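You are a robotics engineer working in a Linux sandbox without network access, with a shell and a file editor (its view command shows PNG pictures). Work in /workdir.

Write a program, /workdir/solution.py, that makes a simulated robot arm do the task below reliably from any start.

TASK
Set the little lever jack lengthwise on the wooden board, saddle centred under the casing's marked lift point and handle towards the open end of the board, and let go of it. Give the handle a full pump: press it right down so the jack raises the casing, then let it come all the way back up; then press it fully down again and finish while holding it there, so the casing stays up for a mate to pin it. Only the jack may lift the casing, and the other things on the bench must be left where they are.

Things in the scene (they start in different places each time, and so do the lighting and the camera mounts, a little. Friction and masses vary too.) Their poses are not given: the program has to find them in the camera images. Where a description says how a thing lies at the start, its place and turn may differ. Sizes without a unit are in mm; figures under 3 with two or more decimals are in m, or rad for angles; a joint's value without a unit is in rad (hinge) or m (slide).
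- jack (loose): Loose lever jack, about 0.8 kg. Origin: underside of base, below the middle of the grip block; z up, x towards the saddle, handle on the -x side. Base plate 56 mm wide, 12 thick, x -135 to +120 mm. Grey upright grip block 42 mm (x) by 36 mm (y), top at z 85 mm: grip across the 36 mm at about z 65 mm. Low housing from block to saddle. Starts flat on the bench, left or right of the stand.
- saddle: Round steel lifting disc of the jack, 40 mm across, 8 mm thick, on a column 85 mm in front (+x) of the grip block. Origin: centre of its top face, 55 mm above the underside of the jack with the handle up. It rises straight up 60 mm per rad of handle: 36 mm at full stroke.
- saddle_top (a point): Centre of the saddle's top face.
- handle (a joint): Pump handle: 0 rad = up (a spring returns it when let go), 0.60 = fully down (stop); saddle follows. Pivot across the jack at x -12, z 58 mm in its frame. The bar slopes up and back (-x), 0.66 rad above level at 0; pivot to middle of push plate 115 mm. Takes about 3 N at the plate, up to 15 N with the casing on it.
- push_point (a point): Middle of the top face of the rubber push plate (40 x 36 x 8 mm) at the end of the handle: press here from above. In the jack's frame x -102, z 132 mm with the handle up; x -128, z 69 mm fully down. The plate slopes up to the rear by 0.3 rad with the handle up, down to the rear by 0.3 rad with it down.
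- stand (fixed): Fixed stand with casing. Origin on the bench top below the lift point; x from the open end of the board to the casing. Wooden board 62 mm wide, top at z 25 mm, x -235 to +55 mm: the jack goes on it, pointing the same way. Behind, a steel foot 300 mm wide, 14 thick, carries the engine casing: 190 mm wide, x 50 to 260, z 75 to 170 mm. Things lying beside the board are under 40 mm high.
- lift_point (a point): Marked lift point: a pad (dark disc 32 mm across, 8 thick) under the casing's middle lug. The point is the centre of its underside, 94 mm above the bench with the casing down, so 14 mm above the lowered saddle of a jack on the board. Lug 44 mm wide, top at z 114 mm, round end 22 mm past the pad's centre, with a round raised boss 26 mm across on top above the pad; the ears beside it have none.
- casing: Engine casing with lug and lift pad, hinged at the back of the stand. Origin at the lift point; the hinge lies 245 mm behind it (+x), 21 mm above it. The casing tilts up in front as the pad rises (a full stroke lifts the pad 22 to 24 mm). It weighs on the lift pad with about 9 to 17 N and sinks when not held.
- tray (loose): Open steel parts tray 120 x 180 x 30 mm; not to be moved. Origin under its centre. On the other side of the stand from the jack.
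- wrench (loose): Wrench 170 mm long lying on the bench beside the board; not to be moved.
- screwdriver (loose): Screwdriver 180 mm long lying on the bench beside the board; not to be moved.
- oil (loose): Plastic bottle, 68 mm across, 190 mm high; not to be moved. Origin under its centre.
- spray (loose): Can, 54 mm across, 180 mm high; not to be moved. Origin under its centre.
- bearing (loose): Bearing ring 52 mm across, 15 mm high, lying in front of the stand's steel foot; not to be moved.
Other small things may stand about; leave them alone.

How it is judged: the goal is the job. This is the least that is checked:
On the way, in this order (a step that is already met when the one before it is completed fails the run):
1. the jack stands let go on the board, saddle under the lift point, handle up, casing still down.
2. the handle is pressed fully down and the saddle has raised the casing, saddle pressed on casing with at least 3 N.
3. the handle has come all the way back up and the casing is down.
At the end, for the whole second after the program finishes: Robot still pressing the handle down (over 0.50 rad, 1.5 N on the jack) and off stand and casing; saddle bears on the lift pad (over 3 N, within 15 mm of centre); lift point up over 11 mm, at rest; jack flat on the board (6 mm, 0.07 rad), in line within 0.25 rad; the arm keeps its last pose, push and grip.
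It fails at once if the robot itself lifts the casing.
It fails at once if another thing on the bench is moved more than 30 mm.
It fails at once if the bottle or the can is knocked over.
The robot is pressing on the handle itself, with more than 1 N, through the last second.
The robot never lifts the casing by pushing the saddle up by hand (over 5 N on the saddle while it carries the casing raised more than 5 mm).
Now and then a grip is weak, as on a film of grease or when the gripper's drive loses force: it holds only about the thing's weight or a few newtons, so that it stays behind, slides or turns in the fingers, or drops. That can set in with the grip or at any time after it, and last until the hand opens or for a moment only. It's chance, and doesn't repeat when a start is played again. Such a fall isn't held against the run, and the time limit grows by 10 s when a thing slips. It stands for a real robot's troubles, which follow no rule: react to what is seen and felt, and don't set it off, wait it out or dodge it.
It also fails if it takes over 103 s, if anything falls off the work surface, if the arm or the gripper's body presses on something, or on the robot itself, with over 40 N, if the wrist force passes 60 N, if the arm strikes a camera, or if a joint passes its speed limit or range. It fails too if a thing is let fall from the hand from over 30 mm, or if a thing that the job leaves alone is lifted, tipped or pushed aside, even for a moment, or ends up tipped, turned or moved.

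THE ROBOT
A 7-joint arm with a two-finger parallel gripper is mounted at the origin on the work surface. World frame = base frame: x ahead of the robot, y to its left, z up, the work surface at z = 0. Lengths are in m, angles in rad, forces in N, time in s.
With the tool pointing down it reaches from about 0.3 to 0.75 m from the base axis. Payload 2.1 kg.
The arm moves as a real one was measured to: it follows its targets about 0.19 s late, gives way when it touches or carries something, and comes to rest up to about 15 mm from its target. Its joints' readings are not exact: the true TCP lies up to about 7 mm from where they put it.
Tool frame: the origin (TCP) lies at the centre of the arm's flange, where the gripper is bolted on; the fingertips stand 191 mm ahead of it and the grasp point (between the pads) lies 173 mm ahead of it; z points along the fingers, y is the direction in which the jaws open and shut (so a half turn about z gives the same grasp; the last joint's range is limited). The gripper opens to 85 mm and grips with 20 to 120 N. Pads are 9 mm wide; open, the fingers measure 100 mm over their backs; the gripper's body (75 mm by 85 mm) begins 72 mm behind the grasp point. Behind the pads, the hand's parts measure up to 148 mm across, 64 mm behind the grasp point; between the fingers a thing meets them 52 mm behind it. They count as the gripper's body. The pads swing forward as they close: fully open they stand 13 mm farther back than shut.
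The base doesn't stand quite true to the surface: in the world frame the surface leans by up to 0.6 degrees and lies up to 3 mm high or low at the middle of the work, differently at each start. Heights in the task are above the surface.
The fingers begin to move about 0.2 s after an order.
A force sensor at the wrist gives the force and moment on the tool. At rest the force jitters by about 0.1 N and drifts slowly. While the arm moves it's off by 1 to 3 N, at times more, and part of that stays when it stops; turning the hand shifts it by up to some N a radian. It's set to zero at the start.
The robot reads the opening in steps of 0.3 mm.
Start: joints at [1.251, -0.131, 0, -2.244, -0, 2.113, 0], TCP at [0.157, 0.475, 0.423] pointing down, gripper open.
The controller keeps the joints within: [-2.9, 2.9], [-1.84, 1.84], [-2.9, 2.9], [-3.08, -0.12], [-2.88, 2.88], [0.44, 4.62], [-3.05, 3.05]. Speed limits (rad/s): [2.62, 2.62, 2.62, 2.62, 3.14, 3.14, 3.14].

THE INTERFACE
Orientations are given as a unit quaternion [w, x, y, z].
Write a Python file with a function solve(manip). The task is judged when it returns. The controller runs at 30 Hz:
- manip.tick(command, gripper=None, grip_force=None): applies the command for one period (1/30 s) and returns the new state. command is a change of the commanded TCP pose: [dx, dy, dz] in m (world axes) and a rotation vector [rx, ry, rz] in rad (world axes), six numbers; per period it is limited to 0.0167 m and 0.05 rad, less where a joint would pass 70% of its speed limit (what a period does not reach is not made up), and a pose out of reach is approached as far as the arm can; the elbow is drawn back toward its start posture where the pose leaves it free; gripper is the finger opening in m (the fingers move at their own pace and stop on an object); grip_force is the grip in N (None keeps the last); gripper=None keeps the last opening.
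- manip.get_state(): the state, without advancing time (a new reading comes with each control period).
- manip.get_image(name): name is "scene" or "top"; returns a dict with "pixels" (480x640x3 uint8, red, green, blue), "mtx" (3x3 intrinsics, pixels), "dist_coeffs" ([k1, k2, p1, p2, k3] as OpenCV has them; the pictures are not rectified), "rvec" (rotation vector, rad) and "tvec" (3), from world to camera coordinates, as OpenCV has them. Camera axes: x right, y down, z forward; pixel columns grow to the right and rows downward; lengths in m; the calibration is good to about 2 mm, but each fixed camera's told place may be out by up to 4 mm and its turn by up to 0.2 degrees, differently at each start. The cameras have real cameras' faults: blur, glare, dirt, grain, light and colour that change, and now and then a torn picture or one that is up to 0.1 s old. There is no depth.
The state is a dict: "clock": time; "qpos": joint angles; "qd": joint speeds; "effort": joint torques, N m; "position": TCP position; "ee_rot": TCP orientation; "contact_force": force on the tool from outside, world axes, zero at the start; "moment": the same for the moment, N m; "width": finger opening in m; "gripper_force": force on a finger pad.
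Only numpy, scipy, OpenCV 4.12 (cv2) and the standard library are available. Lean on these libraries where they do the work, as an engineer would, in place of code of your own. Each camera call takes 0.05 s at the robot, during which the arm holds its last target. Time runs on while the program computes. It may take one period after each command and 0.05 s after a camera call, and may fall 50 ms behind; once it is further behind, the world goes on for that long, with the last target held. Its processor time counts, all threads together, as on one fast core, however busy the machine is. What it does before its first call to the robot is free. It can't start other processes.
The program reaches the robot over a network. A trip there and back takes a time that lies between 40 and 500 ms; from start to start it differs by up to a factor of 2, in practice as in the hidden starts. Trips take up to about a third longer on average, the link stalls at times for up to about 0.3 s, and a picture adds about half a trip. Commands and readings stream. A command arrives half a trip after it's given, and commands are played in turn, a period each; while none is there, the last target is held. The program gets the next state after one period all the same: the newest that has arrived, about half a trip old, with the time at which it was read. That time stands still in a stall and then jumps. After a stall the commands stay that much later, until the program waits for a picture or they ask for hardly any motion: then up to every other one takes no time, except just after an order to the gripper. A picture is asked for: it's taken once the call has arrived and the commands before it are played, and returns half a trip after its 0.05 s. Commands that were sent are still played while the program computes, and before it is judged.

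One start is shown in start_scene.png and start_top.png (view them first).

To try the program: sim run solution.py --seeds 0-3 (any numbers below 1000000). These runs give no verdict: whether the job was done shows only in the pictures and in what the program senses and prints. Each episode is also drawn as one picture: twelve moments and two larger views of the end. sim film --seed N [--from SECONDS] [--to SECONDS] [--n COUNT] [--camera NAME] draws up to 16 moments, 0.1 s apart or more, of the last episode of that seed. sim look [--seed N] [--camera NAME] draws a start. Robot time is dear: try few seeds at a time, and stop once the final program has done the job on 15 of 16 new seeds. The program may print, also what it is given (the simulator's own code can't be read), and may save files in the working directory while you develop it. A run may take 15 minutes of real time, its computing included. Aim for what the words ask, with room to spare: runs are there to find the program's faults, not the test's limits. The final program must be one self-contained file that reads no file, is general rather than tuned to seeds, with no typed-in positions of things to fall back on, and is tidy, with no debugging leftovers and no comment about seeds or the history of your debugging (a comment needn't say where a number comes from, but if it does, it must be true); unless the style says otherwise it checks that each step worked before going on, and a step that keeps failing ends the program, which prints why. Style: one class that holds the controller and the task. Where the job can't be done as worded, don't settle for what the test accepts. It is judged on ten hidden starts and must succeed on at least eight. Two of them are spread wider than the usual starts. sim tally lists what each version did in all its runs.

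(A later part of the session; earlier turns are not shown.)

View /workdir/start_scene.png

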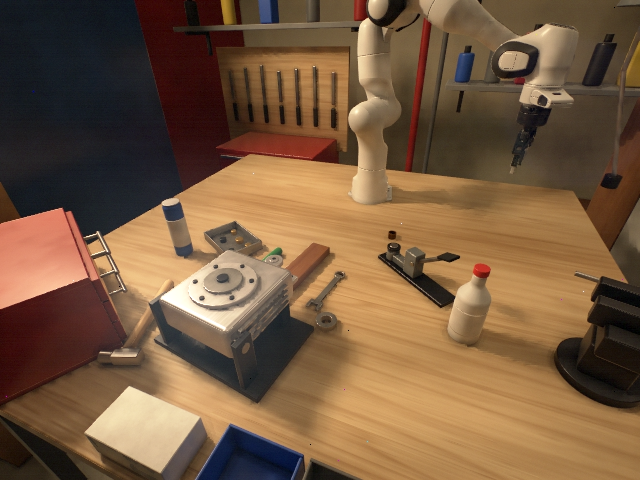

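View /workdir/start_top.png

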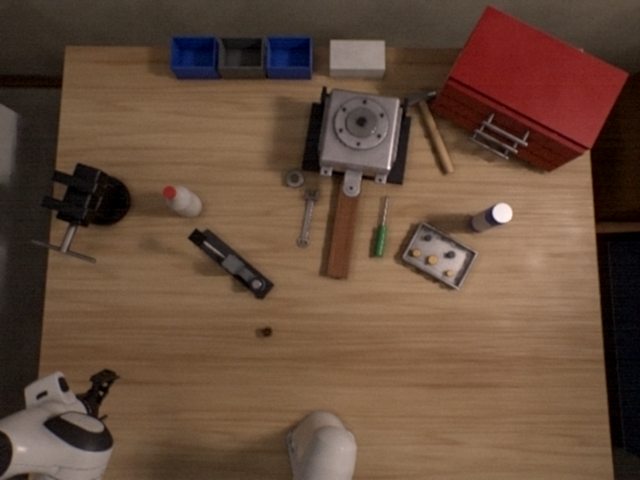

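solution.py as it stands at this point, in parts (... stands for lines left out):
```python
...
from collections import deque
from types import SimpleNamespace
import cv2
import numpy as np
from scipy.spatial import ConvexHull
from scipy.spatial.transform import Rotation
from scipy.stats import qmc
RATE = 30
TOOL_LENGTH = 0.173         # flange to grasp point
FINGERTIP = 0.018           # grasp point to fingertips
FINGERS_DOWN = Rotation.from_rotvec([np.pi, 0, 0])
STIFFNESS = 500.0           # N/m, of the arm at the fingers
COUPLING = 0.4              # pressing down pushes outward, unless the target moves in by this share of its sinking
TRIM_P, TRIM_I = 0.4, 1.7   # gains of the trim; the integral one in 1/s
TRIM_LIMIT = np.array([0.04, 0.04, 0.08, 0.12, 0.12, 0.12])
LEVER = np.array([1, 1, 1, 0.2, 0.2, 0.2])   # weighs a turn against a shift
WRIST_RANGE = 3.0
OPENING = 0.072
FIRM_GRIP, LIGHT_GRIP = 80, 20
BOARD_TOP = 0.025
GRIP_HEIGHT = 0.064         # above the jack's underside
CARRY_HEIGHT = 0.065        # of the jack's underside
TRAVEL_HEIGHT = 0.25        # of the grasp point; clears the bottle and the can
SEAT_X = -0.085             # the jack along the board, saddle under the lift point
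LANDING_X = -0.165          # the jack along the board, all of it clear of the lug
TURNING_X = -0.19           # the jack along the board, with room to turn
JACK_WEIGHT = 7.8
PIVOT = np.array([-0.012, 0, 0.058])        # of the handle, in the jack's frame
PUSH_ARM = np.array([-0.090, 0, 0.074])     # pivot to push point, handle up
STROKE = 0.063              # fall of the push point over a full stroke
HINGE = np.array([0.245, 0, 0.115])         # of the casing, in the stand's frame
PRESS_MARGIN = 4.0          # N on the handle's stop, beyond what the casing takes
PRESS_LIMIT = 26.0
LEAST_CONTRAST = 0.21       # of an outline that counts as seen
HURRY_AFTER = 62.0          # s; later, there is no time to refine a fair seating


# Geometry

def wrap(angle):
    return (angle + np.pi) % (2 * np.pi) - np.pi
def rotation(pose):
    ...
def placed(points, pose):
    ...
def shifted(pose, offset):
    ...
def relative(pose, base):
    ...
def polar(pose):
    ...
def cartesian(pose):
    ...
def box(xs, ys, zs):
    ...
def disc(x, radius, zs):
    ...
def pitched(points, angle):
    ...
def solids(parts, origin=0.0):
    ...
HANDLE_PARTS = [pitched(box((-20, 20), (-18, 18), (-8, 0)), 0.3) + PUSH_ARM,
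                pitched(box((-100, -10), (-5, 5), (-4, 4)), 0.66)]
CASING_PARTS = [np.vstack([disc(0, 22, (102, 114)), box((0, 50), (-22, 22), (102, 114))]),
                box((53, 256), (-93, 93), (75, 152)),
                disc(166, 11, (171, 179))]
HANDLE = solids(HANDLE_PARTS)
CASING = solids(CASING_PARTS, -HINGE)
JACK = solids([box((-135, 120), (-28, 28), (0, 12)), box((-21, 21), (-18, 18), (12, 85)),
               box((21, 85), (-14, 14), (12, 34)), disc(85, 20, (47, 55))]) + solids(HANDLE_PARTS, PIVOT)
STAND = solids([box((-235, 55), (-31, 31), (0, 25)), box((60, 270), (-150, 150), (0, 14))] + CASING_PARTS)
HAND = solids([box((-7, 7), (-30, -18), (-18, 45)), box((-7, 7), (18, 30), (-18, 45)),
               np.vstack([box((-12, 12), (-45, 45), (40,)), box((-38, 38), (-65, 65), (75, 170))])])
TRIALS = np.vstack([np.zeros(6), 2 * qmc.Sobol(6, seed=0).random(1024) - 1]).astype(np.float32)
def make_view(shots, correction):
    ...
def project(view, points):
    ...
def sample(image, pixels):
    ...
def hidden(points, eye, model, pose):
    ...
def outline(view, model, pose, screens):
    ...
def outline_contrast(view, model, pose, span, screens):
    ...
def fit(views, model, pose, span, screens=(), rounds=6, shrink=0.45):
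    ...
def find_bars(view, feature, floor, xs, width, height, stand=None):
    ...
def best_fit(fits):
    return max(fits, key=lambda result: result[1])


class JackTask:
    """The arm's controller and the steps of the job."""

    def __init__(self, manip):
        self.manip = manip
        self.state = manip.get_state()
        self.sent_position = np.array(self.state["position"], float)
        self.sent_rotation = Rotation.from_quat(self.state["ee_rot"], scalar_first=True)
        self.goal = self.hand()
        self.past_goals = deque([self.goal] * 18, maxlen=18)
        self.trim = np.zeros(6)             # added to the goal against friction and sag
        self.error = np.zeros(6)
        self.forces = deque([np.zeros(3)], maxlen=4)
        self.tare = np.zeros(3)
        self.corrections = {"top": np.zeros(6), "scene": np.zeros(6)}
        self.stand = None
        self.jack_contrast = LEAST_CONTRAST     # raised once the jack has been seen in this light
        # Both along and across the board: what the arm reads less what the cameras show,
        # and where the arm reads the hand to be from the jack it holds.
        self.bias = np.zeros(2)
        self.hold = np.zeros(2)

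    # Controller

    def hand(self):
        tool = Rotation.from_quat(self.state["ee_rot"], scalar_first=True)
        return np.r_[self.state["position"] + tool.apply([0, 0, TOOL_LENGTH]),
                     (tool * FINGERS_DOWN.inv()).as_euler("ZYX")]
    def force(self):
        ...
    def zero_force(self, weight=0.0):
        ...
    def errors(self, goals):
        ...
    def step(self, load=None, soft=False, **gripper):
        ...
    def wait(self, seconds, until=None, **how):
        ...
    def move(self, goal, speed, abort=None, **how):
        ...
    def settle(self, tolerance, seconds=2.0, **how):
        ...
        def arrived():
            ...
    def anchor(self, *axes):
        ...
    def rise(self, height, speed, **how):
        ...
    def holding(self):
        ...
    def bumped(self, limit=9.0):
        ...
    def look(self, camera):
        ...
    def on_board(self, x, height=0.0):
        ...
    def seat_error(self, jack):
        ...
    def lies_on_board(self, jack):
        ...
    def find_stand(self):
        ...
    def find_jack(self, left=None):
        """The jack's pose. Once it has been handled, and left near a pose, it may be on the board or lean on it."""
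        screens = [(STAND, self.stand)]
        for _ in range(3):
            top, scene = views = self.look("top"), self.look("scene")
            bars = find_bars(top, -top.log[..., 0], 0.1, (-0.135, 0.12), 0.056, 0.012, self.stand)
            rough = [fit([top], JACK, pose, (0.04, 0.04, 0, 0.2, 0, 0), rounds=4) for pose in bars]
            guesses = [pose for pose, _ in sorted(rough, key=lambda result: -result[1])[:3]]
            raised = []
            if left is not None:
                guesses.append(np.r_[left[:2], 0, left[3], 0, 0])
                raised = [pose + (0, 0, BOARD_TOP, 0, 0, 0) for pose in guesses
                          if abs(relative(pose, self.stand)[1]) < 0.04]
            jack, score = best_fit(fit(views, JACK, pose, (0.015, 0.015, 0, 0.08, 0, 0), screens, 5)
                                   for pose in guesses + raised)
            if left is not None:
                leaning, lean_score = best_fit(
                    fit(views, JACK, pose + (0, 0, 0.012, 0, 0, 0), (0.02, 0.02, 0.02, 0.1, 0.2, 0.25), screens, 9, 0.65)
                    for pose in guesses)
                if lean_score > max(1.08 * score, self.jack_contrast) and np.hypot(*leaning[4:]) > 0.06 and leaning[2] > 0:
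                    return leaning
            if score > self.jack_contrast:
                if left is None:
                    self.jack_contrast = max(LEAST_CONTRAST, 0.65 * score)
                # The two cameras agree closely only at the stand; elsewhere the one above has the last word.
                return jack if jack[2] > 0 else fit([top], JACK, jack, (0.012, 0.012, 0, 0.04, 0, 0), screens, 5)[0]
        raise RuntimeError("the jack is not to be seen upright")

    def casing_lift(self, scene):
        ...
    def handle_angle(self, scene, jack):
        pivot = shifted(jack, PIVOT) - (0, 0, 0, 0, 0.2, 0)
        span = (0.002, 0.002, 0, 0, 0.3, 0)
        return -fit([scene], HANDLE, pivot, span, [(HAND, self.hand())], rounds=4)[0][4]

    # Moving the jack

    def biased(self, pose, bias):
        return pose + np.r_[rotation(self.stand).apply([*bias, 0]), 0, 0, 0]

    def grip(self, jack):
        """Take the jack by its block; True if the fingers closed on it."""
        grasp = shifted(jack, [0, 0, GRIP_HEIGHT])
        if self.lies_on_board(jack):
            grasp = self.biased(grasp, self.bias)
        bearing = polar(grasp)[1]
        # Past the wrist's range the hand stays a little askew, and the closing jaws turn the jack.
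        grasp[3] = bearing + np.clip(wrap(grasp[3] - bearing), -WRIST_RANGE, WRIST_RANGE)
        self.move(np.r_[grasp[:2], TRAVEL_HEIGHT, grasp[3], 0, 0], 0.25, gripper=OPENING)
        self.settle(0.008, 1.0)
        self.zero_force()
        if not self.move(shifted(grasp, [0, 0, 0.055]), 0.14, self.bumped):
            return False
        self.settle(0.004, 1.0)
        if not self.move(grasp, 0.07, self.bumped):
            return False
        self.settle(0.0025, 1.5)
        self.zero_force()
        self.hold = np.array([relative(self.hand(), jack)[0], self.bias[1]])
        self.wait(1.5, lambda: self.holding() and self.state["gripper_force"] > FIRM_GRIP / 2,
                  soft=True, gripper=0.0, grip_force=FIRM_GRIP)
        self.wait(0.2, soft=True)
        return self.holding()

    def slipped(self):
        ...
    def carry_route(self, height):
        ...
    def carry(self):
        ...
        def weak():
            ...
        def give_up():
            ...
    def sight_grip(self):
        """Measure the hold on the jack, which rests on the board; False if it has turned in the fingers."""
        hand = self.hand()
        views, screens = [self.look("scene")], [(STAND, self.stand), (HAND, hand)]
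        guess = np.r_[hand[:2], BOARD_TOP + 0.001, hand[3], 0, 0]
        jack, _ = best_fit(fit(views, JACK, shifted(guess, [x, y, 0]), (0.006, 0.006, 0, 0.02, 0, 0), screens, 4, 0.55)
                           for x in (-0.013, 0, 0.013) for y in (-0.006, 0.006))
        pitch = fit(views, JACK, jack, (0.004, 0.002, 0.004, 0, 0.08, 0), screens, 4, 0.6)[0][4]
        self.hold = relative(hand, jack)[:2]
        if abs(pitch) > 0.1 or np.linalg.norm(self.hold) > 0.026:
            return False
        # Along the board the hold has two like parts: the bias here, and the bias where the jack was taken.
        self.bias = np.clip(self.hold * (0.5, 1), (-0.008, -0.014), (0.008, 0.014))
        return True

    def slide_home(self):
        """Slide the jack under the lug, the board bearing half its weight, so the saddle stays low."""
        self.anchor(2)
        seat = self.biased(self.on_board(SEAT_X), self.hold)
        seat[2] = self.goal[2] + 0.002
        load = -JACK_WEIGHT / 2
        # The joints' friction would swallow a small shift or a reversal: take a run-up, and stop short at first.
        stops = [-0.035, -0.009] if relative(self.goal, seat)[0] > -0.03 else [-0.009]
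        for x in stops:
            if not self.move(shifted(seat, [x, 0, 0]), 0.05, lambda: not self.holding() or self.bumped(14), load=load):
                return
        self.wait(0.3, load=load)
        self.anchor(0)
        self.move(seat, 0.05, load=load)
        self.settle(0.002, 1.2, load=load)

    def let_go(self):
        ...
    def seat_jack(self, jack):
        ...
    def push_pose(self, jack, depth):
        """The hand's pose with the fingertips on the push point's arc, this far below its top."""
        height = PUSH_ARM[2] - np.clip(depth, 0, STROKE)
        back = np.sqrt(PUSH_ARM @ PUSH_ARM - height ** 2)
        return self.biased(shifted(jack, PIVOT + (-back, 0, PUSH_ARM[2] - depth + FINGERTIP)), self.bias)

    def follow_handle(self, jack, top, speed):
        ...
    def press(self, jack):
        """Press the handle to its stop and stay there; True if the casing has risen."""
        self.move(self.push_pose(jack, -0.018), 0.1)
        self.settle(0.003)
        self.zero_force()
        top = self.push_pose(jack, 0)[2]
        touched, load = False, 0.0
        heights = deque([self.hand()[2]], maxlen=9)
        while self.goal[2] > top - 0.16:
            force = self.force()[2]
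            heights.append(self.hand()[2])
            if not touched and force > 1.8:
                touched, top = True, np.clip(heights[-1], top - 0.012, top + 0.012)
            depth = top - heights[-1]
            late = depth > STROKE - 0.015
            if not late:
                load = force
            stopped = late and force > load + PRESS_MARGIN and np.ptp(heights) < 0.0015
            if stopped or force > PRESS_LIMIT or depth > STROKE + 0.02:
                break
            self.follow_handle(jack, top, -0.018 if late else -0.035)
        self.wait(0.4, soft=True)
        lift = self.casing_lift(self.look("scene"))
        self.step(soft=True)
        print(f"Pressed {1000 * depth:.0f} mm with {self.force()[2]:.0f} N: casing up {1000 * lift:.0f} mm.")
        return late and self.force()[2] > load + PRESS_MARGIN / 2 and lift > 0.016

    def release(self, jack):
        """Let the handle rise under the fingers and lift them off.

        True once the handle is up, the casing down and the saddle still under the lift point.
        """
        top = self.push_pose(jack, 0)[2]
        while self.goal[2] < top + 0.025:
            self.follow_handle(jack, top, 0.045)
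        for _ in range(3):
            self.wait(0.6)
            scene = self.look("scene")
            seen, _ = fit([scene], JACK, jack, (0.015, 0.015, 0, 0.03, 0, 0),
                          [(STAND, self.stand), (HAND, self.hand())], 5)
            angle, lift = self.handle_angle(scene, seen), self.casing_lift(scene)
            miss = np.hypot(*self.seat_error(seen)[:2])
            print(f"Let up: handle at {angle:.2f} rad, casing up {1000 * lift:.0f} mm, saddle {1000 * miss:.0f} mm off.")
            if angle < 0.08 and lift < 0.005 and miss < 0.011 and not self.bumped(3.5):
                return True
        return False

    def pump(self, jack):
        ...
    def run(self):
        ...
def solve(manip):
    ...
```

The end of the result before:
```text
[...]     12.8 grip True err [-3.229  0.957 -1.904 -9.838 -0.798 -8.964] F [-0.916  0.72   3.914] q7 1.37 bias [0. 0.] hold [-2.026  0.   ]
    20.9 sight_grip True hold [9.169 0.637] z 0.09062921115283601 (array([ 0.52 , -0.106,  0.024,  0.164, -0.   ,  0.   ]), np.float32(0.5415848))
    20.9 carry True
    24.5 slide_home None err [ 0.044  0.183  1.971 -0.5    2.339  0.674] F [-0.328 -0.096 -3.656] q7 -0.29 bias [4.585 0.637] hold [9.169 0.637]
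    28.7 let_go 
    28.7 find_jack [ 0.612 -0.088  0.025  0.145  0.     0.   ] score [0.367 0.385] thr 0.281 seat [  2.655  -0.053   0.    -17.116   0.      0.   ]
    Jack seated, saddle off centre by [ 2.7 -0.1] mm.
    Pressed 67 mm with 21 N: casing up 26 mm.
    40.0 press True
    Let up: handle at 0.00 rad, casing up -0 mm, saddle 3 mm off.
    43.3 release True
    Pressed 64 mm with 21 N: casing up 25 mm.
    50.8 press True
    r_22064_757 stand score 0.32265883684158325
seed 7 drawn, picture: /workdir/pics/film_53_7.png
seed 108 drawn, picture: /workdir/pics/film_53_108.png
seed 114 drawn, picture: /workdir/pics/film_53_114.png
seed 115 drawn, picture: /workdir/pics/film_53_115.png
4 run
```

```bash
cd /workdir; python3 - <<'E'
s=open('solution.py').read()
def rep(a,b,n=1):
    global s
    assert s.count(a)==n,(a,s.count(a))
    s=s.replace(a,b)
a=s.index("        # Both along and across the board");b=s.index("    # Controller")
s=s[:a]+'''        self.bias = np.zeros(2)             # arm's reading less the cameras', along and across the board
        self.hold = np.zeros(6)             # the hand, as the arm reads it, in the frame of the jack it holds

'''+s[b:]
rep("# Past the wrist's range the hand stays a little askew, and the closing jaws turn the jack.","# Past the wrist's range the jack is taken a little askew.")
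rep("""        self.hold = np.array([relative(self.hand(), jack)[0], self.bias[1]])
""","""        self.hold = relative(self.hand(), np.r_[jack[:4], 0, 0])
        self.hold[1] = self.bias[1]         # the jaws draw the jack to their middle
""")
rep("guess = np.r_[hand[:2], BOARD_TOP + 0.001, hand[3], 0, 0]","guess = np.r_[hand[:2], BOARD_TOP + 0.001, hand[3] - self.hold[3], 0, 0]")
rep("(0.006, 0.006, 0, 0.02, 0, 0), screens, 4, 0.55)","(0.006, 0.006, 0, 0.04, 0, 0), screens, 5, 0.55)")
rep("""        self.hold = relative(hand, jack)[:2]
        if abs(pitch) > 0.1 or np.linalg.norm(self.hold) > 0.026:""","""        self.hold = relative(hand, jack)
        if abs(pitch) > 0.1 or np.hypot(*self.hold[:2]) > 0.026:""")
rep("np.clip(self.hold * (0.5, 1),","np.clip(self.hold[:2] * (0.5, 1),")
rep("""        seat = self.biased(self.on_board(SEAT_X), self.hold)
        seat[2] = self.goal[2] + 0.002
""","""        seat = shifted(self.on_board(SEAT_X), [*self.hold[:2], 0])
        seat[2:4] = self.goal[2] + 0.002, seat[3] + self.hold[3]
""")
rep('''    def biased(self, pose, bias):
        return pose + np.r_[rotation(self.stand).apply([*bias, 0]), 0, 0, 0]
''','''    def biased(self, pose):
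        """What the arm must read to be at a pose that the cameras show over the board."""
        return pose + np.r_[rotation(self.stand).apply([*self.bias, 0]), 0, 0, 0]
''')
rep("self.biased(grasp, self.bias)","self.biased(grasp)")
rep("FINGERTIP)), self.bias)","FINGERTIP)))")
rep("""            if score > self.jack_contrast:
""","""            expected = left is not None and np.linalg.norm(jack[:2] - left[:2]) < 0.02
            if score > (LEAST_CONTRAST if expected else self.jack_contrast):
""")
rep("HURRY_AFTER = 62.0 ","HURRY_AFTER = 55.0 ")
rep("load + PRESS_MARGIN / 2 and lift > 0.016","load + PRESS_MARGIN / 2 and (lift > 0.016 or load > LOADED_HANDLE)")
rep("PRESS_LIMIT = 26.0","PRESS_LIMIT = 26.0\nLOADED_HANDLE = 7.0         # N; the handle takes this much only with the casing on the saddle")
rep("True if the casing has risen.","True if the casing was seen or felt to rise.")
rep("(0.015, 0.015, 0, 0.03, 0, 0),\n","(0.008, 0.008, 0, 0.03, 0, 0),\n")
open('solution.py','w').write(s)
E
awk 'length>120{print FILENAME": "FNR}' solution.py; sed -n '/^class JackTask/,$p' solution.py
```

```text
solution.py: 408
solution.py: 410
solution.py: 633
class JackTask:
    """The arm's controller and the steps of the job."""

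    def __init__(self, manip):
        self.manip = manip
        self.state = manip.get_state()
        self.sent_position = np.array(self.state["position"], float)
        self.sent_rotation = Rotation.from_quat(self.state["ee_rot"], scalar_first=True)
        self.goal = self.hand()
        self.past_goals = deque([self.goal] * 18, maxlen=18)
        self.trim = np.zeros(6)             # added to the goal against friction and sag
        self.error = np.zeros(6)
        self.forces = deque([np.zeros(3)], maxlen=4)
        self.tare = np.zeros(3)
        self.corrections = {"top": np.zeros(6), "scene": np.zeros(6)}
        self.stand = None
        self.jack_contrast = LEAST_CONTRAST     # raised once the jack has been seen in this light
        self.bias = np.zeros(2)             # arm's reading less the cameras', along and across the board
        self.hold = np.zeros(6)             # the hand, as the arm reads it, in the frame of the jack it holds

    # Controller

    def hand(self):
        tool = Rotation.from_quat(self.state["ee_rot"], scalar_first=True)
        return np.r_[self.state["position"] + tool.apply([0, 0, TOOL_LENGTH]),
                     (tool * FINGERS_DOWN.inv()).as_euler("ZYX")]

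    def force(self):
        return np.mean(self.forces, axis=0) - self.tare

    def zero_force(self, weight=0.0):
        """Set the force sensor while nothing but this weight acts on the hand."""
        self.tare = np.mean(self.forces, axis=0) + (0, 0, weight)

    def errors(self, goals):
        errors = goals - self.hand()
        errors[..., 3:] = wrap(errors[..., 3:])
        return errors

    def step(self, load=None, soft=False, **gripper):
        """Send the trimmed goal for one period, and adapt the trim.

        With load, the hand sinks below the goal until that upward force acts on it.
        With soft, it yields to sideways forces and its height is left to the arm's springiness.
        """
        target = self.goal + self.trim
        tool = rotation(target) * FINGERS_DOWN
        shift = target[:3] - tool.apply([0, 0, TOOL_LENGTH]) - self.sent_position
        turn = (tool * self.sent_rotation.inv()).as_rotvec()
        share = 1 / max(1, np.linalg.norm(shift) / 0.016, np.linalg.norm(turn) / 0.048)
        clock = self.state["clock"]
        self.state = self.manip.tick(share * np.r_[shift, turn], **gripper)
        self.sent_position += share * shift
        self.sent_rotation = Rotation.from_rotvec(share * turn) * self.sent_rotation
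        self.past_goals.append(self.goal)
        if self.state["clock"] == clock:
            return
        self.forces.append(np.array(self.state["contact_force"]))
        # The arm lags by a varying time, so it is compared with the nearest of the goals 0.2 to 0.6 s old.
        errors = self.errors(np.array(self.past_goals)[:-6])
        error = errors[np.linalg.norm(errors * LEVER, axis=1).argmin()]
        if load is not None:
            error[2] = min(error[2], (self.force()[2] - load) / STIFFNESS)
        elif soft:
            error[2] = 0
        if soft:
            error[:2] = self.force()[:2] / STIFFNESS
        change = 0.4 * (np.clip(error, -0.012 / LEVER, 0.012 / LEVER) - self.error)
        self.error += change
        self.trim = np.clip(self.trim + TRIM_P * change + TRIM_I / RATE * self.error, -TRIM_LIMIT, TRIM_LIMIT)

    def wait(self, seconds, until=None, **how):
        """Hold the goal; True if the condition ended the wait."""
        for _ in range(round(seconds * RATE)):
            self.step(**how)
            if until and until():
                return True
        return False

    def move(self, goal, speed, abort=None, **how):
        """Glide to the goal on an arc about the base, at this mean speed; False if aborted on the way."""
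        start, end = polar(self.goal), polar(goal)
        seconds = max(np.linalg.norm(goal[:3] - self.goal[:3]) / speed, abs(goal[3] - self.goal[3]) / 0.9, 0.5)
        for phase in np.linspace(0, np.pi, round(seconds * RATE) + 1)[1:]:
            self.goal = cartesian(start + (end - start) * (1 - np.cos(phase)) / 2)
            self.step(**how)
            if abort and abort():
                self.goal = self.goal - self.errors(self.goal)
                return False
        return True

    def settle(self, tolerance, seconds=2.0, **how):
        """Wait until the hand has stayed at the goal for a moment; the height counts only out of contact."""
        weights = LEVER * (1, 1, not how, 0.5, 0.5, 0.5)
        misses = deque([np.inf], maxlen=5)

        def arrived():
            misses.append(np.linalg.norm(self.errors(self.goal) * weights))
            return max(misses) < tolerance

        return self.wait(seconds, arrived, **how)

    def anchor(self, *axes):
        """Make the hand's present place the goal along these axes, without changing the command."""
        gap = self.errors(self.goal) * np.isin(range(6), axes)
        self.goal = self.goal - gap
        self.trim = self.trim + gap
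        self.past_goals.extend([self.goal] * self.past_goals.maxlen)

    def rise(self, height, speed, **how):
        return self.move(np.r_[self.goal[:2], height, self.goal[3:]], speed, **how)

    def holding(self):
        return 0.028 < self.state["width"] < 0.041

    def bumped(self, limit=9.0):
        return np.linalg.norm(self.force()) > limit

    # Looking

    def look(self, camera):
        return make_view([self.manip.get_image(camera) for _ in range(3)], self.corrections[camera])

    def on_board(self, x, height=0.0):
        """The pose at x along the board's middle, at a height above it."""
        return shifted(self.stand, [x, 0, BOARD_TOP + height])

    def seat_error(self, jack):
        """Where the saddle is from its place under the lift point, and how the jack is turned."""
        return relative(shifted(jack, [-SEAT_X, 0, 0]), self.on_board(0))

    def lies_on_board(self, jack):
        x, y, z, yaw, pitch, roll = relative(jack, self.on_board(0))
        return -0.22 < x < -0.05 and abs(y) < 0.025 and abs(z) < 0.01 and abs(yaw) < 0.3 and pitch == roll == 0

    def find_stand(self):
        """Find the stand from above, and shift the scene camera's frame to agree on it."""
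        for _ in range(3):
            top = self.look("top")
            redness = top.log[..., 0] - top.log[..., 1]
            bars = find_bars(top, redness, 0.03, (-0.235, -0.01), 0.062, BOARD_TOP)
            # Glare on the casing can pale one end of the board, so its place along the bar is left open.
            guesses = [shifted(bar, [x, 0, 0]) for bar in bars for x in (0, 0.05)]
            stand, _ = best_fit(fit([top], STAND, pose, (0.04, 0.04, 0, 0.12, 0, 0), rounds=4) for pose in guesses)
            stand, score = fit([top], STAND, stand, (0.01, 0.01, 0, 0.03, 0, 0), rounds=5)
            if score > LEAST_CONTRAST:
                break
        else:
            raise RuntimeError("the stand is not to be seen")
        seen, _ = fit([self.look("scene")], STAND, stand, (0.015, 0.015, 0.008, 0.04, 0, 0), rounds=7, shrink=0.6)
        correction = np.r_[0, 0, 0, seen[3] - stand[3], 0, 0]
        correction[:3] = seen[:3] - placed(stand[:3], correction)
        self.stand, self.corrections["scene"] = stand, correction

    def find_jack(self, left=None):
        """The jack's pose. Once it has been handled, and left near a pose, it may be on the board or lean on it."""
        screens = [(STAND, self.stand)]
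        for _ in range(3):
            top, scene = views = self.look("top"), self.look("scene")
            bars = find_bars(top, -top.log[..., 0], 0.1, (-0.135, 0.12), 0.056, 0.012, self.stand)
            rough = [fit([top], JACK, pose, (0.04, 0.04, 0, 0.2, 0, 0), rounds=4) for pose in bars]
            guesses = [pose for pose, _ in sorted(rough, key=lambda result: -result[1])[:3]]
            raised = []
            if left is not None:
                guesses.append(np.r_[left[:2], 0, left[3], 0, 0])
                raised = [pose + (0, 0, BOARD_TOP, 0, 0, 0) for pose in guesses
                          if abs(relative(pose, self.stand)[1]) < 0.04]
            jack, score = best_fit(fit(views, JACK, pose, (0.015, 0.015, 0, 0.08, 0, 0), screens, 5)
                                   for pose in guesses + raised)
            if left is not None:
                leaning, lean_score = best_fit(
                    fit(views, JACK, pose + (0, 0, 0.012, 0, 0, 0), (0.02, 0.02, 0.02, 0.1, 0.2, 0.25), screens, 9, 0.65)
                    for pose in guesses)
                if lean_score > max(1.08 * score, self.jack_contrast) and np.hypot(*leaning[4:]) > 0.06 and leaning[2] > 0:
                    return leaning
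            expected = left is not None and np.linalg.norm(jack[:2] - left[:2]) < 0.02
            if score > (LEAST_CONTRAST if expected else self.jack_contrast):
                if left is None:
                    self.jack_contrast = max(LEAST_CONTRAST, 0.65 * score)
                # The two cameras agree closely only at the stand; elsewhere the one above has the last word.
                return jack if jack[2] > 0 else fit([top], JACK, jack, (0.012, 0.012, 0, 0.04, 0, 0), screens, 5)[0]
        raise RuntimeError("the jack is not to be seen upright")

    def casing_lift(self, scene):
        """How far the lift point stands above its rest."""
        hinge = shifted(self.stand, HINGE) + (0, 0, 0, 0, 0.05, 0)
        return HINGE[0] * fit([scene], CASING, hinge, (0, 0, 0, 0, 0.07, 0), rounds=3)[0][4]

    def handle_angle(self, scene, jack):
        pivot = shifted(jack, PIVOT) - (0, 0, 0, 0, 0.2, 0)
        span = (0.002, 0.002, 0, 0, 0.3, 0)
        return -fit([scene], HANDLE, pivot, span, [(HAND, self.hand())], rounds=4)[0][4]

    # Moving the jack

    def biased(self, pose):
        """What the arm must read to be at a pose that the cameras show over the board."""
        return pose + np.r_[rotation(self.stand).apply([*self.bias, 0]), 0, 0, 0]

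    def grip(self, jack):
        """Take the jack by its block; True if the fingers closed on it."""
        grasp = shifted(jack, [0, 0, GRIP_HEIGHT])
        if self.lies_on_board(jack):
            grasp = self.biased(grasp)
        bearing = polar(grasp)[1]
        # Past the wrist's range the jack is taken a little askew.
        grasp[3] = bearing + np.clip(wrap(grasp[3] - bearing), -WRIST_RANGE, WRIST_RANGE)
        self.move(np.r_[grasp[:2], TRAVEL_HEIGHT, grasp[3], 0, 0], 0.25, gripper=OPENING)
        self.settle(0.008, 1.0)
        self.zero_force()
        if not self.move(shifted(grasp, [0, 0, 0.055]), 0.14, self.bumped):
            return False
        self.settle(0.004, 1.0)
        if not self.move(grasp, 0.07, self.bumped):
            return False
        self.settle(0.0025, 1.5)
        self.zero_force()
        self.hold = relative(self.hand(), np.r_[jack[:4], 0, 0])
        self.hold[1] = self.bias[1]         # the jaws draw the jack to their middle
        self.wait(1.5, lambda: self.holding() and self.state["gripper_force"] > FIRM_GRIP / 2,
                  soft=True, gripper=0.0, grip_force=FIRM_GRIP)
        self.wait(0.2, soft=True)
        return self.holding()

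    def slipped(self):
        """The jack has left the fingers, or something else bears its weight or blocks it."""
        force = self.force()
        return not self.holding() or force[2] > -0.3 * JACK_WEIGHT or np.hypot(*force[:2]) > 8

    def carry_route(self, height):
        """Poses that take the lifted jack to above the board.

        It turns only once it has backed away from the casing and from the tall things further out. It passes
        the tools and the board's edge crosswise, because lengthwise it would roll over if it fell on them.
        """
        x, y = relative(self.goal, self.stand)[:2]
        clear = shifted(self.stand, [min(x, TURNING_X), y - np.clip(y, -0.08, 0.08), height])
        clear[3] = self.goal[3] + polar(clear)[1] - polar(self.goal)[1]
        over = shifted(self.stand, [TURNING_X, 0, height])
        turn = clear[3] - self.stand[3]
        crosswise = self.stand[3] + np.copysign(np.clip(abs(turn), 1.1, np.pi - 1.1), turn)
        turned = [np.r_[clear[:3], crosswise, 0, 0]] if abs(crosswise - clear[3]) > 0.1 else []
        return [clear, *turned, np.r_[over[:3], crosswise, 0, 0], over]

    def carry(self):
        """Bring the jack onto the board, short of the lug; False if the grip failed on the way."""
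        def weak():
            return self.state["gripper_force"] < 0.75 * FIRM_GRIP

        def give_up():
            """A weak grip is given up only where the bench is free to set the jack down."""
            return self.slipped() or weak() and abs(relative(self.hand(), self.stand)[1]) > 0.27

        height = CARRY_HEIGHT + GRIP_HEIGHT
        self.trim[2] += JACK_WEIGHT / STIFFNESS
        if not self.rise(height, 0.08, abort=weak) or self.wait(0.3, lambda: weak() or self.slipped()):
            return False
        for pose in self.carry_route(height):
            if not self.move(pose, 0.15, give_up):
                return False
        self.settle(0.006, 0.8)
        if not self.move(self.on_board(LANDING_X, GRIP_HEIGHT + 0.014), 0.05, self.slipped):
            return False
        self.settle(0.004, 0.8)
        if self.slipped():
            return False
        self.zero_force(JACK_WEIGHT)
        landed = self.wait(3.0, lambda: self.force()[2] > -0.7 * JACK_WEIGHT, load=-JACK_WEIGHT / 2)
        self.anchor(2)
        return landed and self.holding() and abs(self.goal[2] - BOARD_TOP - GRIP_HEIGHT) < 0.014 and self.sight_grip()

    def sight_grip(self):
        """Measure the hold on the jack, which rests on the board; False if it has turned in the fingers."""
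        hand = self.hand()
        views, screens = [self.look("scene")], [(STAND, self.stand), (HAND, hand)]
        guess = np.r_[hand[:2], BOARD_TOP + 0.001, hand[3] - self.hold[3], 0, 0]
        jack, _ = best_fit(fit(views, JACK, shifted(guess, [x, y, 0]), (0.006, 0.006, 0, 0.04, 0, 0), screens, 5, 0.55)
                           for x in (-0.013, 0, 0.013) for y in (-0.006, 0.006))
        pitch = fit(views, JACK, jack, (0.004, 0.002, 0.004, 0, 0.08, 0), screens, 4, 0.6)[0][4]
        self.hold = relative(hand, jack)
        if abs(pitch) > 0.1 or np.hypot(*self.hold[:2]) > 0.026:
            return False
        # Along the board the hold has two like parts: the bias here, and the bias where the jack was taken.
        self.bias = np.clip(self.hold[:2] * (0.5, 1), (-0.008, -0.014), (0.008, 0.014))
        return True

    def slide_home(self):
        """Slide the jack under the lug, the board bearing half its weight, so the saddle stays low."""
        self.anchor(2)
        seat = shifted(self.on_board(SEAT_X), [*self.hold[:2], 0])
        seat[2:4] = self.goal[2] + 0.002, seat[3] + self.hold[3]
        load = -JACK_WEIGHT / 2
        # The joints' friction would swallow a small shift or a reversal: take a run-up, and stop short at first.
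        stops = [-0.035, -0.009] if relative(self.goal, seat)[0] > -0.03 else [-0.009]
        for x in stops:
            if not self.move(shifted(seat, [x, 0, 0]), 0.05, lambda: not self.holding() or self.bumped(14), load=load):
                return
        self.wait(0.3, load=load)
        self.anchor(0)
        self.move(seat, 0.05, load=load)
        self.settle(0.002, 1.2, load=load)

    def let_go(self):
        """Put the jack down if it is still held, open, and clear the cameras' view; returns where it was left."""
        if self.holding():
            self.wait(6.0, lambda: self.force()[2] > -1.0 or not self.holding(),
                      load=2.5, soft=True, grip_force=LIGHT_GRIP)
        self.anchor(2)
        left = self.hand()
        self.wait(1.5, lambda: self.state["width"] > OPENING - 0.006, soft=True, gripper=OPENING)
        self.move(np.r_[self.goal[:2], TRAVEL_HEIGHT, self.goal[3], 0, 0], 0.15)
        bearing = polar(left)[1]
        bearing += 0.9 if bearing < 0.2 else -0.9
        self.move(cartesian(np.array([0.42, bearing, TRAVEL_HEIGHT, bearing / 2, 0, 0])), 0.25)
        self.wait(0.2)
        return left

    def seat_jack(self, jack):
        """Move the jack until the cameras show it standing free with its saddle under the lift point."""
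        for _ in range(6):
            error = self.seat_error(jack)
            tolerance = 0.005 if self.state["clock"] < HURRY_AFTER else 0.009
            if self.lies_on_board(jack) and np.hypot(*error[:2]) < tolerance and abs(error[3]) < 0.07:
                return jack
            # A jack that is under the lug is never lifted: it would lift the casing.
            slides = self.lies_on_board(jack) or np.hypot(*error[:2]) < 0.055
            if self.grip(jack) and (slides or self.carry()):
                self.slide_home()
            else:
                print("The jack is not held as it should be: letting go to look again.")
            was_held = self.holding()
            left = self.let_go()
            jack = self.find_jack(left)
            if was_held and self.lies_on_board(jack):
                self.bias[1] = np.clip(relative(left, jack)[1], -0.014, 0.014)
        raise RuntimeError("the jack could not be set under the lift point")

    # Pumping

    def push_pose(self, jack, depth):
        """The hand's pose with the fingertips on the push point's arc, this far below its top."""
        height = PUSH_ARM[2] - np.clip(depth, 0, STROKE)
        back = np.sqrt(PUSH_ARM @ PUSH_ARM - height ** 2)
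        return self.biased(shifted(jack, PIVOT + (-back, 0, PUSH_ARM[2] - depth + FINGERTIP)))

    def follow_handle(self, jack, top, speed):
        """One period of raising (or lowering) the goal while the fingers keep to the push plate."""
        height, hand = self.goal[2] + speed / RATE, self.hand()
        touching = self.force()[2] > 1.5
        goal = polar(self.push_pose(jack, top - hand[2]))
        goal[0] -= COUPLING * max(hand[2] - height, 0) * touching
        self.goal = cartesian(np.r_[goal[:2], height, goal[3:]])
        self.step(soft=touching)

    def press(self, jack):
        """Press the handle to its stop and stay there; True if the casing was seen or felt to rise."""
        self.move(self.push_pose(jack, -0.018), 0.1)
        self.settle(0.003)
        self.zero_force()
        top = self.push_pose(jack, 0)[2]
        touched, load = False, 0.0
        heights = deque([self.hand()[2]], maxlen=9)
        while self.goal[2] > top - 0.16:
            force = self.force()[2]
            heights.append(self.hand()[2])
            if not touched and force > 1.8:
                touched, top = True, np.clip(heights[-1], top - 0.012, top + 0.012)
            depth = top - heights[-1]
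            late = depth > STROKE - 0.015
            if not late:
                load = force
            stopped = late and force > load + PRESS_MARGIN and np.ptp(heights) < 0.0015
            if stopped or force > PRESS_LIMIT or depth > STROKE + 0.02:
                break
            self.follow_handle(jack, top, -0.018 if late else -0.035)
        self.wait(0.4, soft=True)
        lift = self.casing_lift(self.look("scene"))
        self.step(soft=True)
        print(f"Pressed {1000 * depth:.0f} mm with {self.force()[2]:.0f} N: casing up {1000 * lift:.0f} mm.")
        return late and self.force()[2] > load + PRESS_MARGIN / 2 and (lift > 0.016 or load > LOADED_HANDLE)

    def release(self, jack):
        """Let the handle rise under the fingers and lift them off.

        True once the handle is up, the casing down and the saddle still under the lift point.
        """
        top = self.push_pose(jack, 0)[2]
        while self.goal[2] < top + 0.025:
            self.follow_handle(jack, top, 0.045)
        for _ in range(3):
            self.wait(0.6)
            scene = self.look("scene")
            seen, _ = fit([scene], JACK, jack, (0.008, 0.008, 0, 0.03, 0, 0),
                          [(STAND, self.stand), (HAND, self.hand())], 5)
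            angle, lift = self.handle_angle(scene, seen), self.casing_lift(scene)
            miss = np.hypot(*self.seat_error(seen)[:2])
            print(f"Let up: handle at {angle:.2f} rad, casing up {1000 * lift:.0f} mm, saddle {1000 * miss:.0f} mm off.")
            if angle < 0.08 and lift < 0.005 and miss < 0.011 and not self.bumped(3.5):
                return True
        return False

    def pump(self, jack):
        """One full pump, then a second press that is held; True if each stroke worked."""
        self.move(self.push_pose(jack, -0.06), 0.22, gripper=0.0, grip_force=FIRM_GRIP)
        lifted = self.press(jack)
        lowered = self.release(jack)
        if lifted and lowered:
            if self.press(jack):
                return True
            self.release(jack)
        return False

    def run(self):
        self.find_stand()
        jack = self.find_jack()
        for _ in range(2):
            jack = self.seat_jack(jack)
            print("Jack seated, saddle off centre by", np.round(1000 * self.seat_error(jack)[:2], 1), "mm.")
            if self.pump(jack):
                return
            self.let_go()
            jack = self.find_jack(jack)
        raise RuntimeError("pumping did not raise and lower the casing")


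def solve(manip):
    try:
        JackTask(manip).run()
    except RuntimeError as reason:
        print("Stopped:", reason)
```

```bash
cd /workdir; python3 - <<'E'
s=open('solution.py').read()
def rep(a,b,n=1):
    global s
    assert s.count(a)==n,(a,s.count(a))
    s=s.replace(a,b)
a=s.index("                leaning, lean_score = best_fit(");b=s.index("                    return leaning")
s=s[:a]+'''                span = (0.02, 0.02, 0.02, 0.1, 0.2, 0.25)
                leaning, lean_score = best_fit(
                    fit(views, JACK, pose + (0, 0, 0.012, 0, 0, 0), span, screens, 9, 0.65) for pose in guesses)
                leans = np.hypot(*leaning[4:]) > 0.06 and leaning[2] > 0
                if leans and lean_score > max(1.08 * score, self.jack_contrast):
'''+s[b:]
rep('''top, scene = views = self.look("top"), self.look("scene")''','''top = self.look("top")
            views = [top, self.look("scene")]''')
rep('''            print(f"Let up: handle at {angle:.2f} rad, casing up {1000 * lift:.0f} mm, saddle {1000 * miss:.0f} mm off.")''',
'''            print(f"Let up: handle at {angle:.2f} rad, casing up {1000 * lift:.0f} mm, "
                  f"saddle {1000 * miss:.0f} mm off centre.")''')
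rep('''    def anchor(self, *axes):
        """Make the hand's present place the goal along these axes, without changing the command."""
        gap = self.errors(self.goal) * np.isin(range(6), axes)''','''    def anchor(self, axis):
        """Make the hand's present place the goal along one world axis, without changing the command."""
        gap = self.errors(self.goal) * np.eye(6)[axis]''')
s=s.replace("self.anchor(2)","self.anchor(Z)").replace("self.anchor(0)","self.anchor(X)")
rep("RATE = 30\n","X, Z = 0, 2\nRATE = 30\n")
rep("self.jack_contrast = LEAST_CONTRAST     # raised","self.jack_contrast = LEAST_CONTRAST  # raised")
rep("        self.error = np.zeros(6)\n","        self.error = np.zeros(6)            # smoothed input of the trim\n")
open('solution.py','w').write(s)
E
awk 'length>120{print FILENAME": "FNR}' solution.py; sim run solution.py --seeds 200-207
```

```text
seed 200: ran (52.59 s, 3.75 s of it while the program computed)
  peaks (forces smoothed over 0.04 s; joint_speed as a share of its limit): {'wrist_N': 25.28, 'joint_speed': 0.64}
  printed:
    Jack seated, saddle off centre by [-2.4 -1.8] mm.
    Pressed 64 mm with 22 N: casing up 26 mm.
    Let up: handle at 0.02 rad, casing up 1 mm, saddle 8 mm off centre.
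    Pressed 63 mm with 24 N: casing up 26 mm.
seed 201: ran (50.99 s, 3.4 s of it while the program computed)
  peaks (forces smoothed over 0.04 s; joint_speed as a share of its limit): {'wrist_N': 21.39, 'joint_speed': 0.45}
  printed:
    Jack seated, saddle off centre by [2.8 1.3] mm.
    Pressed 67 mm with 20 N: casing up 27 mm.
    Let up: handle at 0.02 rad, casing up 1 mm, saddle 2 mm off centre.
    Pressed 65 mm with 21 N: casing up 27 mm.
seed 202: ran (71.58 s, 4.47 s of it while the program computed)
  peaks (forces smoothed over 0.04 s; joint_speed as a share of its limit): {'wrist_N': 23.12, 'joint_speed': 0.47}
  printed:
    Jack seated, saddle off centre by [2. 1.] mm.
    Pressed 68 mm with 20 N: casing up 26 mm.
    Let up: handle at 0.01 rad, casing up 1 mm, saddle 1 mm off centre.
    Pressed 67 mm with 19 N: casing up 26 mm.
seed 203: ran (80.46 s, 7.28 s of it while the program computed)
  peaks (forces smoothed over 0.04 s; joint_speed as a share of its limit): {'wrist_N': 22.07, 'joint_speed': 0.42}
  printed:
    The jack is not held as it should be: letting go to look again.
    The jack is not held as it should be: letting go to look again.
    Jack seated, saddle off centre by [3. 4.] mm.
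    Pressed 68 mm with 22 N: casing up 26 mm.
    Let up: handle at 0.00 rad, casing up -2 mm, saddle 2 mm off centre.
    Pressed 67 mm with 20 N: casing up 27 mm.
seed 204: ran (52.68 s, 3.57 s of it while the program computed)
  peaks (forces smoothed over 0.04 s; joint_speed as a share of its limit): {'wrist_N': 21.92, 'joint_speed': 0.44}
  printed:
    Jack seated, saddle off centre by [-0.1  0.1] mm.
    Pressed 66 mm with 19 N: casing up 26 mm.
    Let up: handle at 0.01 rad, casing up -0 mm, saddle 1 mm off centre.
    Pressed 63 mm with 21 N: casing up 26 mm.
seed 205: ran (68.9 s, 4.08 s of it while the program computed)
  peaks (forces smoothed over 0.04 s; joint_speed as a share of its limit): {'wrist_N': 24.12, 'joint_speed': 0.44}
  printed:
    Jack seated, saddle off centre by [ 3.1 -1.4] mm.
    Pressed 67 mm with 24 N: casing up 24 mm.
    Let up: handle at 0.01 rad, casing up -0 mm, saddle 2 mm off centre.
    Pressed 65 mm with 22 N: casing up 24 mm.
seed 206: ran (49.33 s, 3.73 s of it while the program computed)
  peaks (forces smoothed over 0.04 s; joint_speed as a share of its limit): {'wrist_N': 18.54, 'joint_speed': 0.45}
  printed:
    Jack seated, saddle off centre by [ 2.2 -4. ] mm.
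    Pressed 69 mm with 18 N: casing up 26 mm.
    Let up: handle at 0.05 rad, casing up 0 mm, saddle 3 mm off centre.
    Pressed 68 mm with 18 N: casing up 26 mm.
seed 207: ran (53.26 s, 2.6 s of it while the program computed)
  peaks (forces smoothed over 0.04 s; joint_speed as a share of its limit): {'wrist_N': 24.38, 'joint_speed': 0.44}
  printed:
    Jack seated, saddle off centre by [4.3 0.3] mm.
    Pressed 65 mm with 24 N: casing up 23 mm.
    Let up: handle at 0.01 rad, casing up -2 mm, saddle 5 mm off centre.
    Pressed 66 mm with 23 N: casing up 23 mm.
seed 200 drawn, picture: /workdir/pics/film_61_200.png
seed 201 drawn, picture: /workdir/pics/film_61_201.png
seed 202 drawn, picture: /workdir/pics/film_61_202.png
seed 203 drawn, picture: /workdir/pics/film_61_203.png
seed 204 drawn, picture: /workdir/pics/film_61_204.png
seed 205 drawn, picture: /workdir/pics/film_61_205.png
seed 206 drawn, picture: /workdir/pics/film_61_206.png
seed 207 drawn, picture: /workdir/pics/film_61_207.png
8 run
```

View /workdir/pics/film_61_203.png

View /workdir/pics/film_61_200.png

```bash
cd /workdir; sim tally
```

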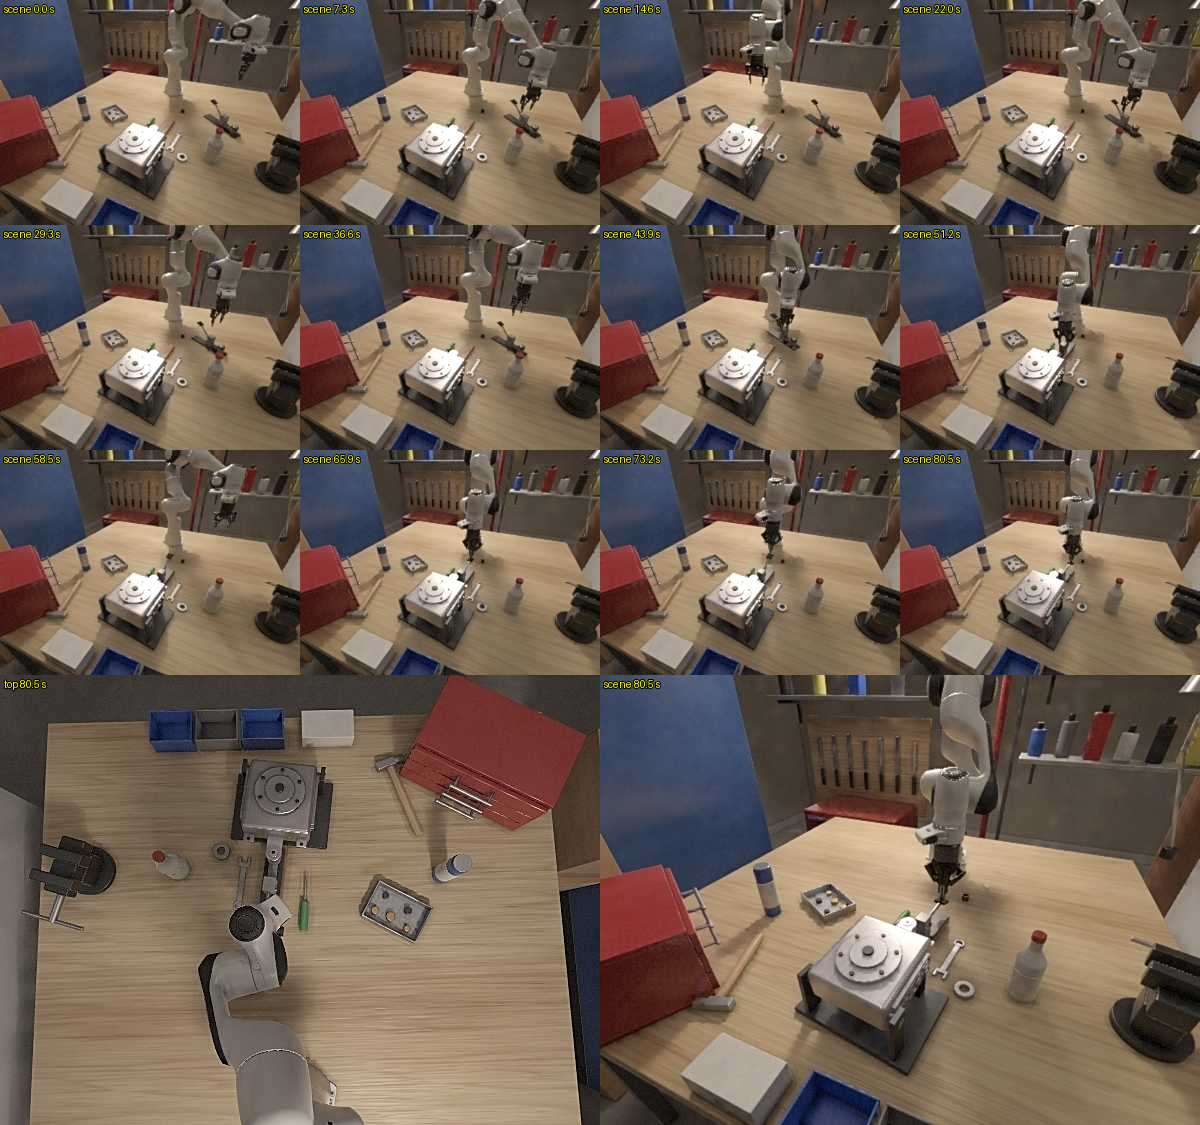

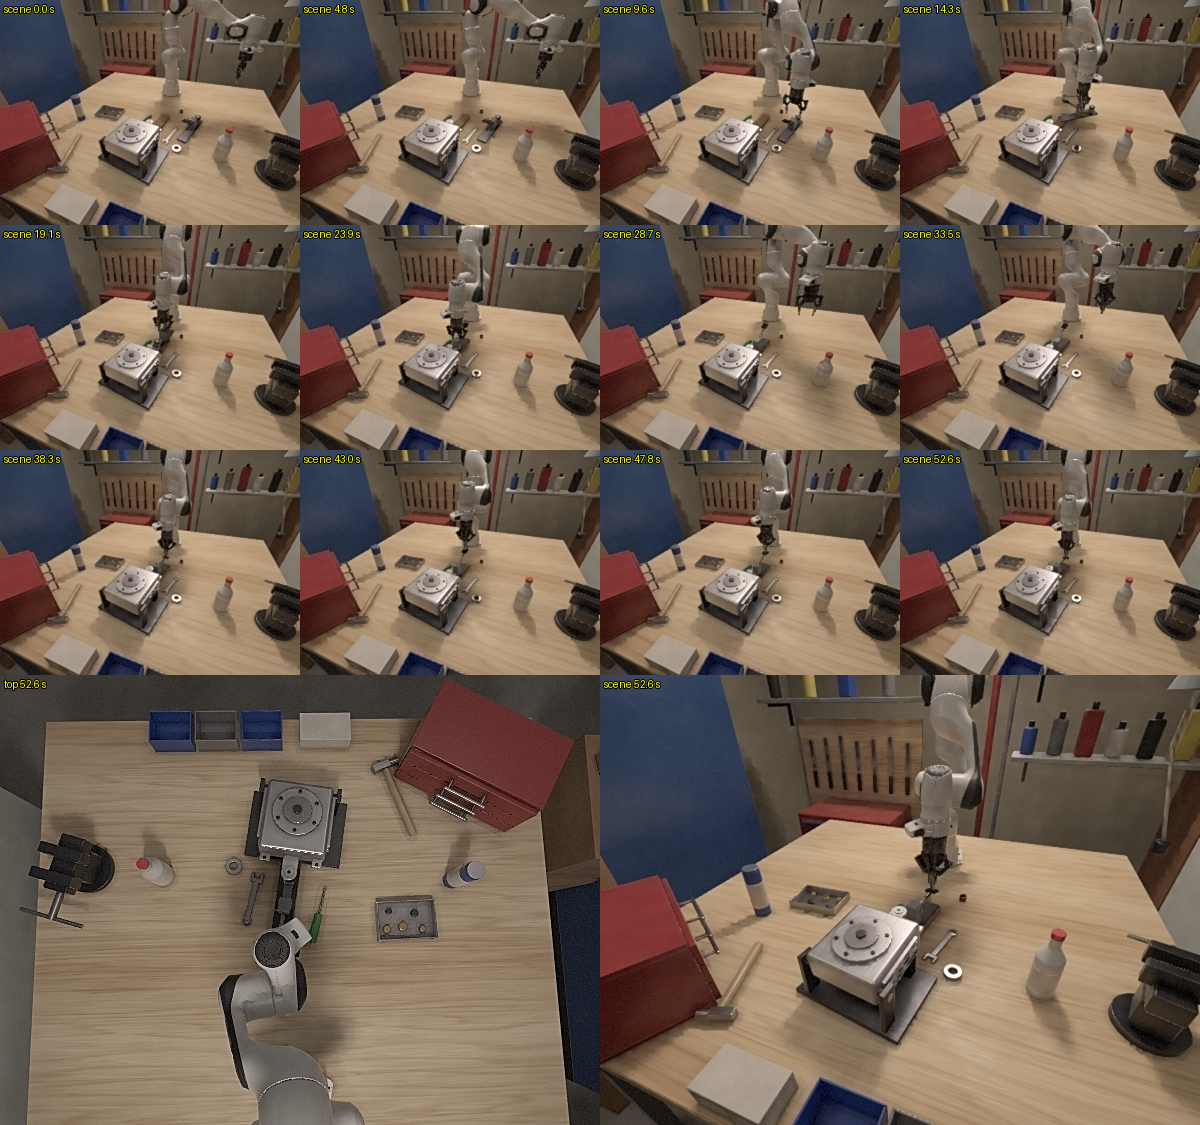

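```text
version 1, grab.py: 8 runs, on seeds 0-7; peak wrist force 0 N, highest fall 0 mm, largest shift of a thing to be left alone 0 mm
version 2, exp.py: 2 runs, on seeds 2-3; peak wrist force 31 N, highest fall 0 mm, largest shift of a thing to be left alone 0 mm
version 3, dev.py: 4 runs, on seeds 4-7; peak wrist force 34 N, highest fall 0 mm, largest shift of a thing to be left alone 0 mm
version 4, gap.py: 1 runs, on seeds 0; peak wrist force 1 N, highest fall 0 mm, largest shift of a thing to be left alone 0 mm
version 5, dev.py: 3 runs, on seeds 4,8-9; peak wrist force 25 N, highest fall 0 mm, largest shift of a thing to be left alone 0 mm
version 6, grab.py: 24 runs, on seeds 100-123; peak wrist force 0 N, highest fall 0 mm, largest shift of a thing to be left alone 0 mm
version 7, dev.py: 4 runs, on seeds 106,111,116,123; peak wrist force 28 N, highest fall 29 mm, largest shift of a thing to be left alone 38 mm
version 8, gap.py: 1 runs, on seeds 3; peak wrist force 1 N, highest fall 0 mm, largest shift of a thing to be left alone 0 mm
version 9, dev.py: 2 runs, on seeds 106,116; peak wrist force 30 N, highest fall 27 mm, largest shift of a thing to be left alone 0 mm
version 10, dev.py: 4 runs, on seeds 7,108,114-115; peak wrist force 22 N, highest fall 0 mm, largest shift of a thing to be left alone 0 mm
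version 11, solution.py as it stands: 8 runs, on seeds 200-207; peak wrist force 25 N, highest fall 28 mm, largest shift of a thing to be left alone 0 mm
```

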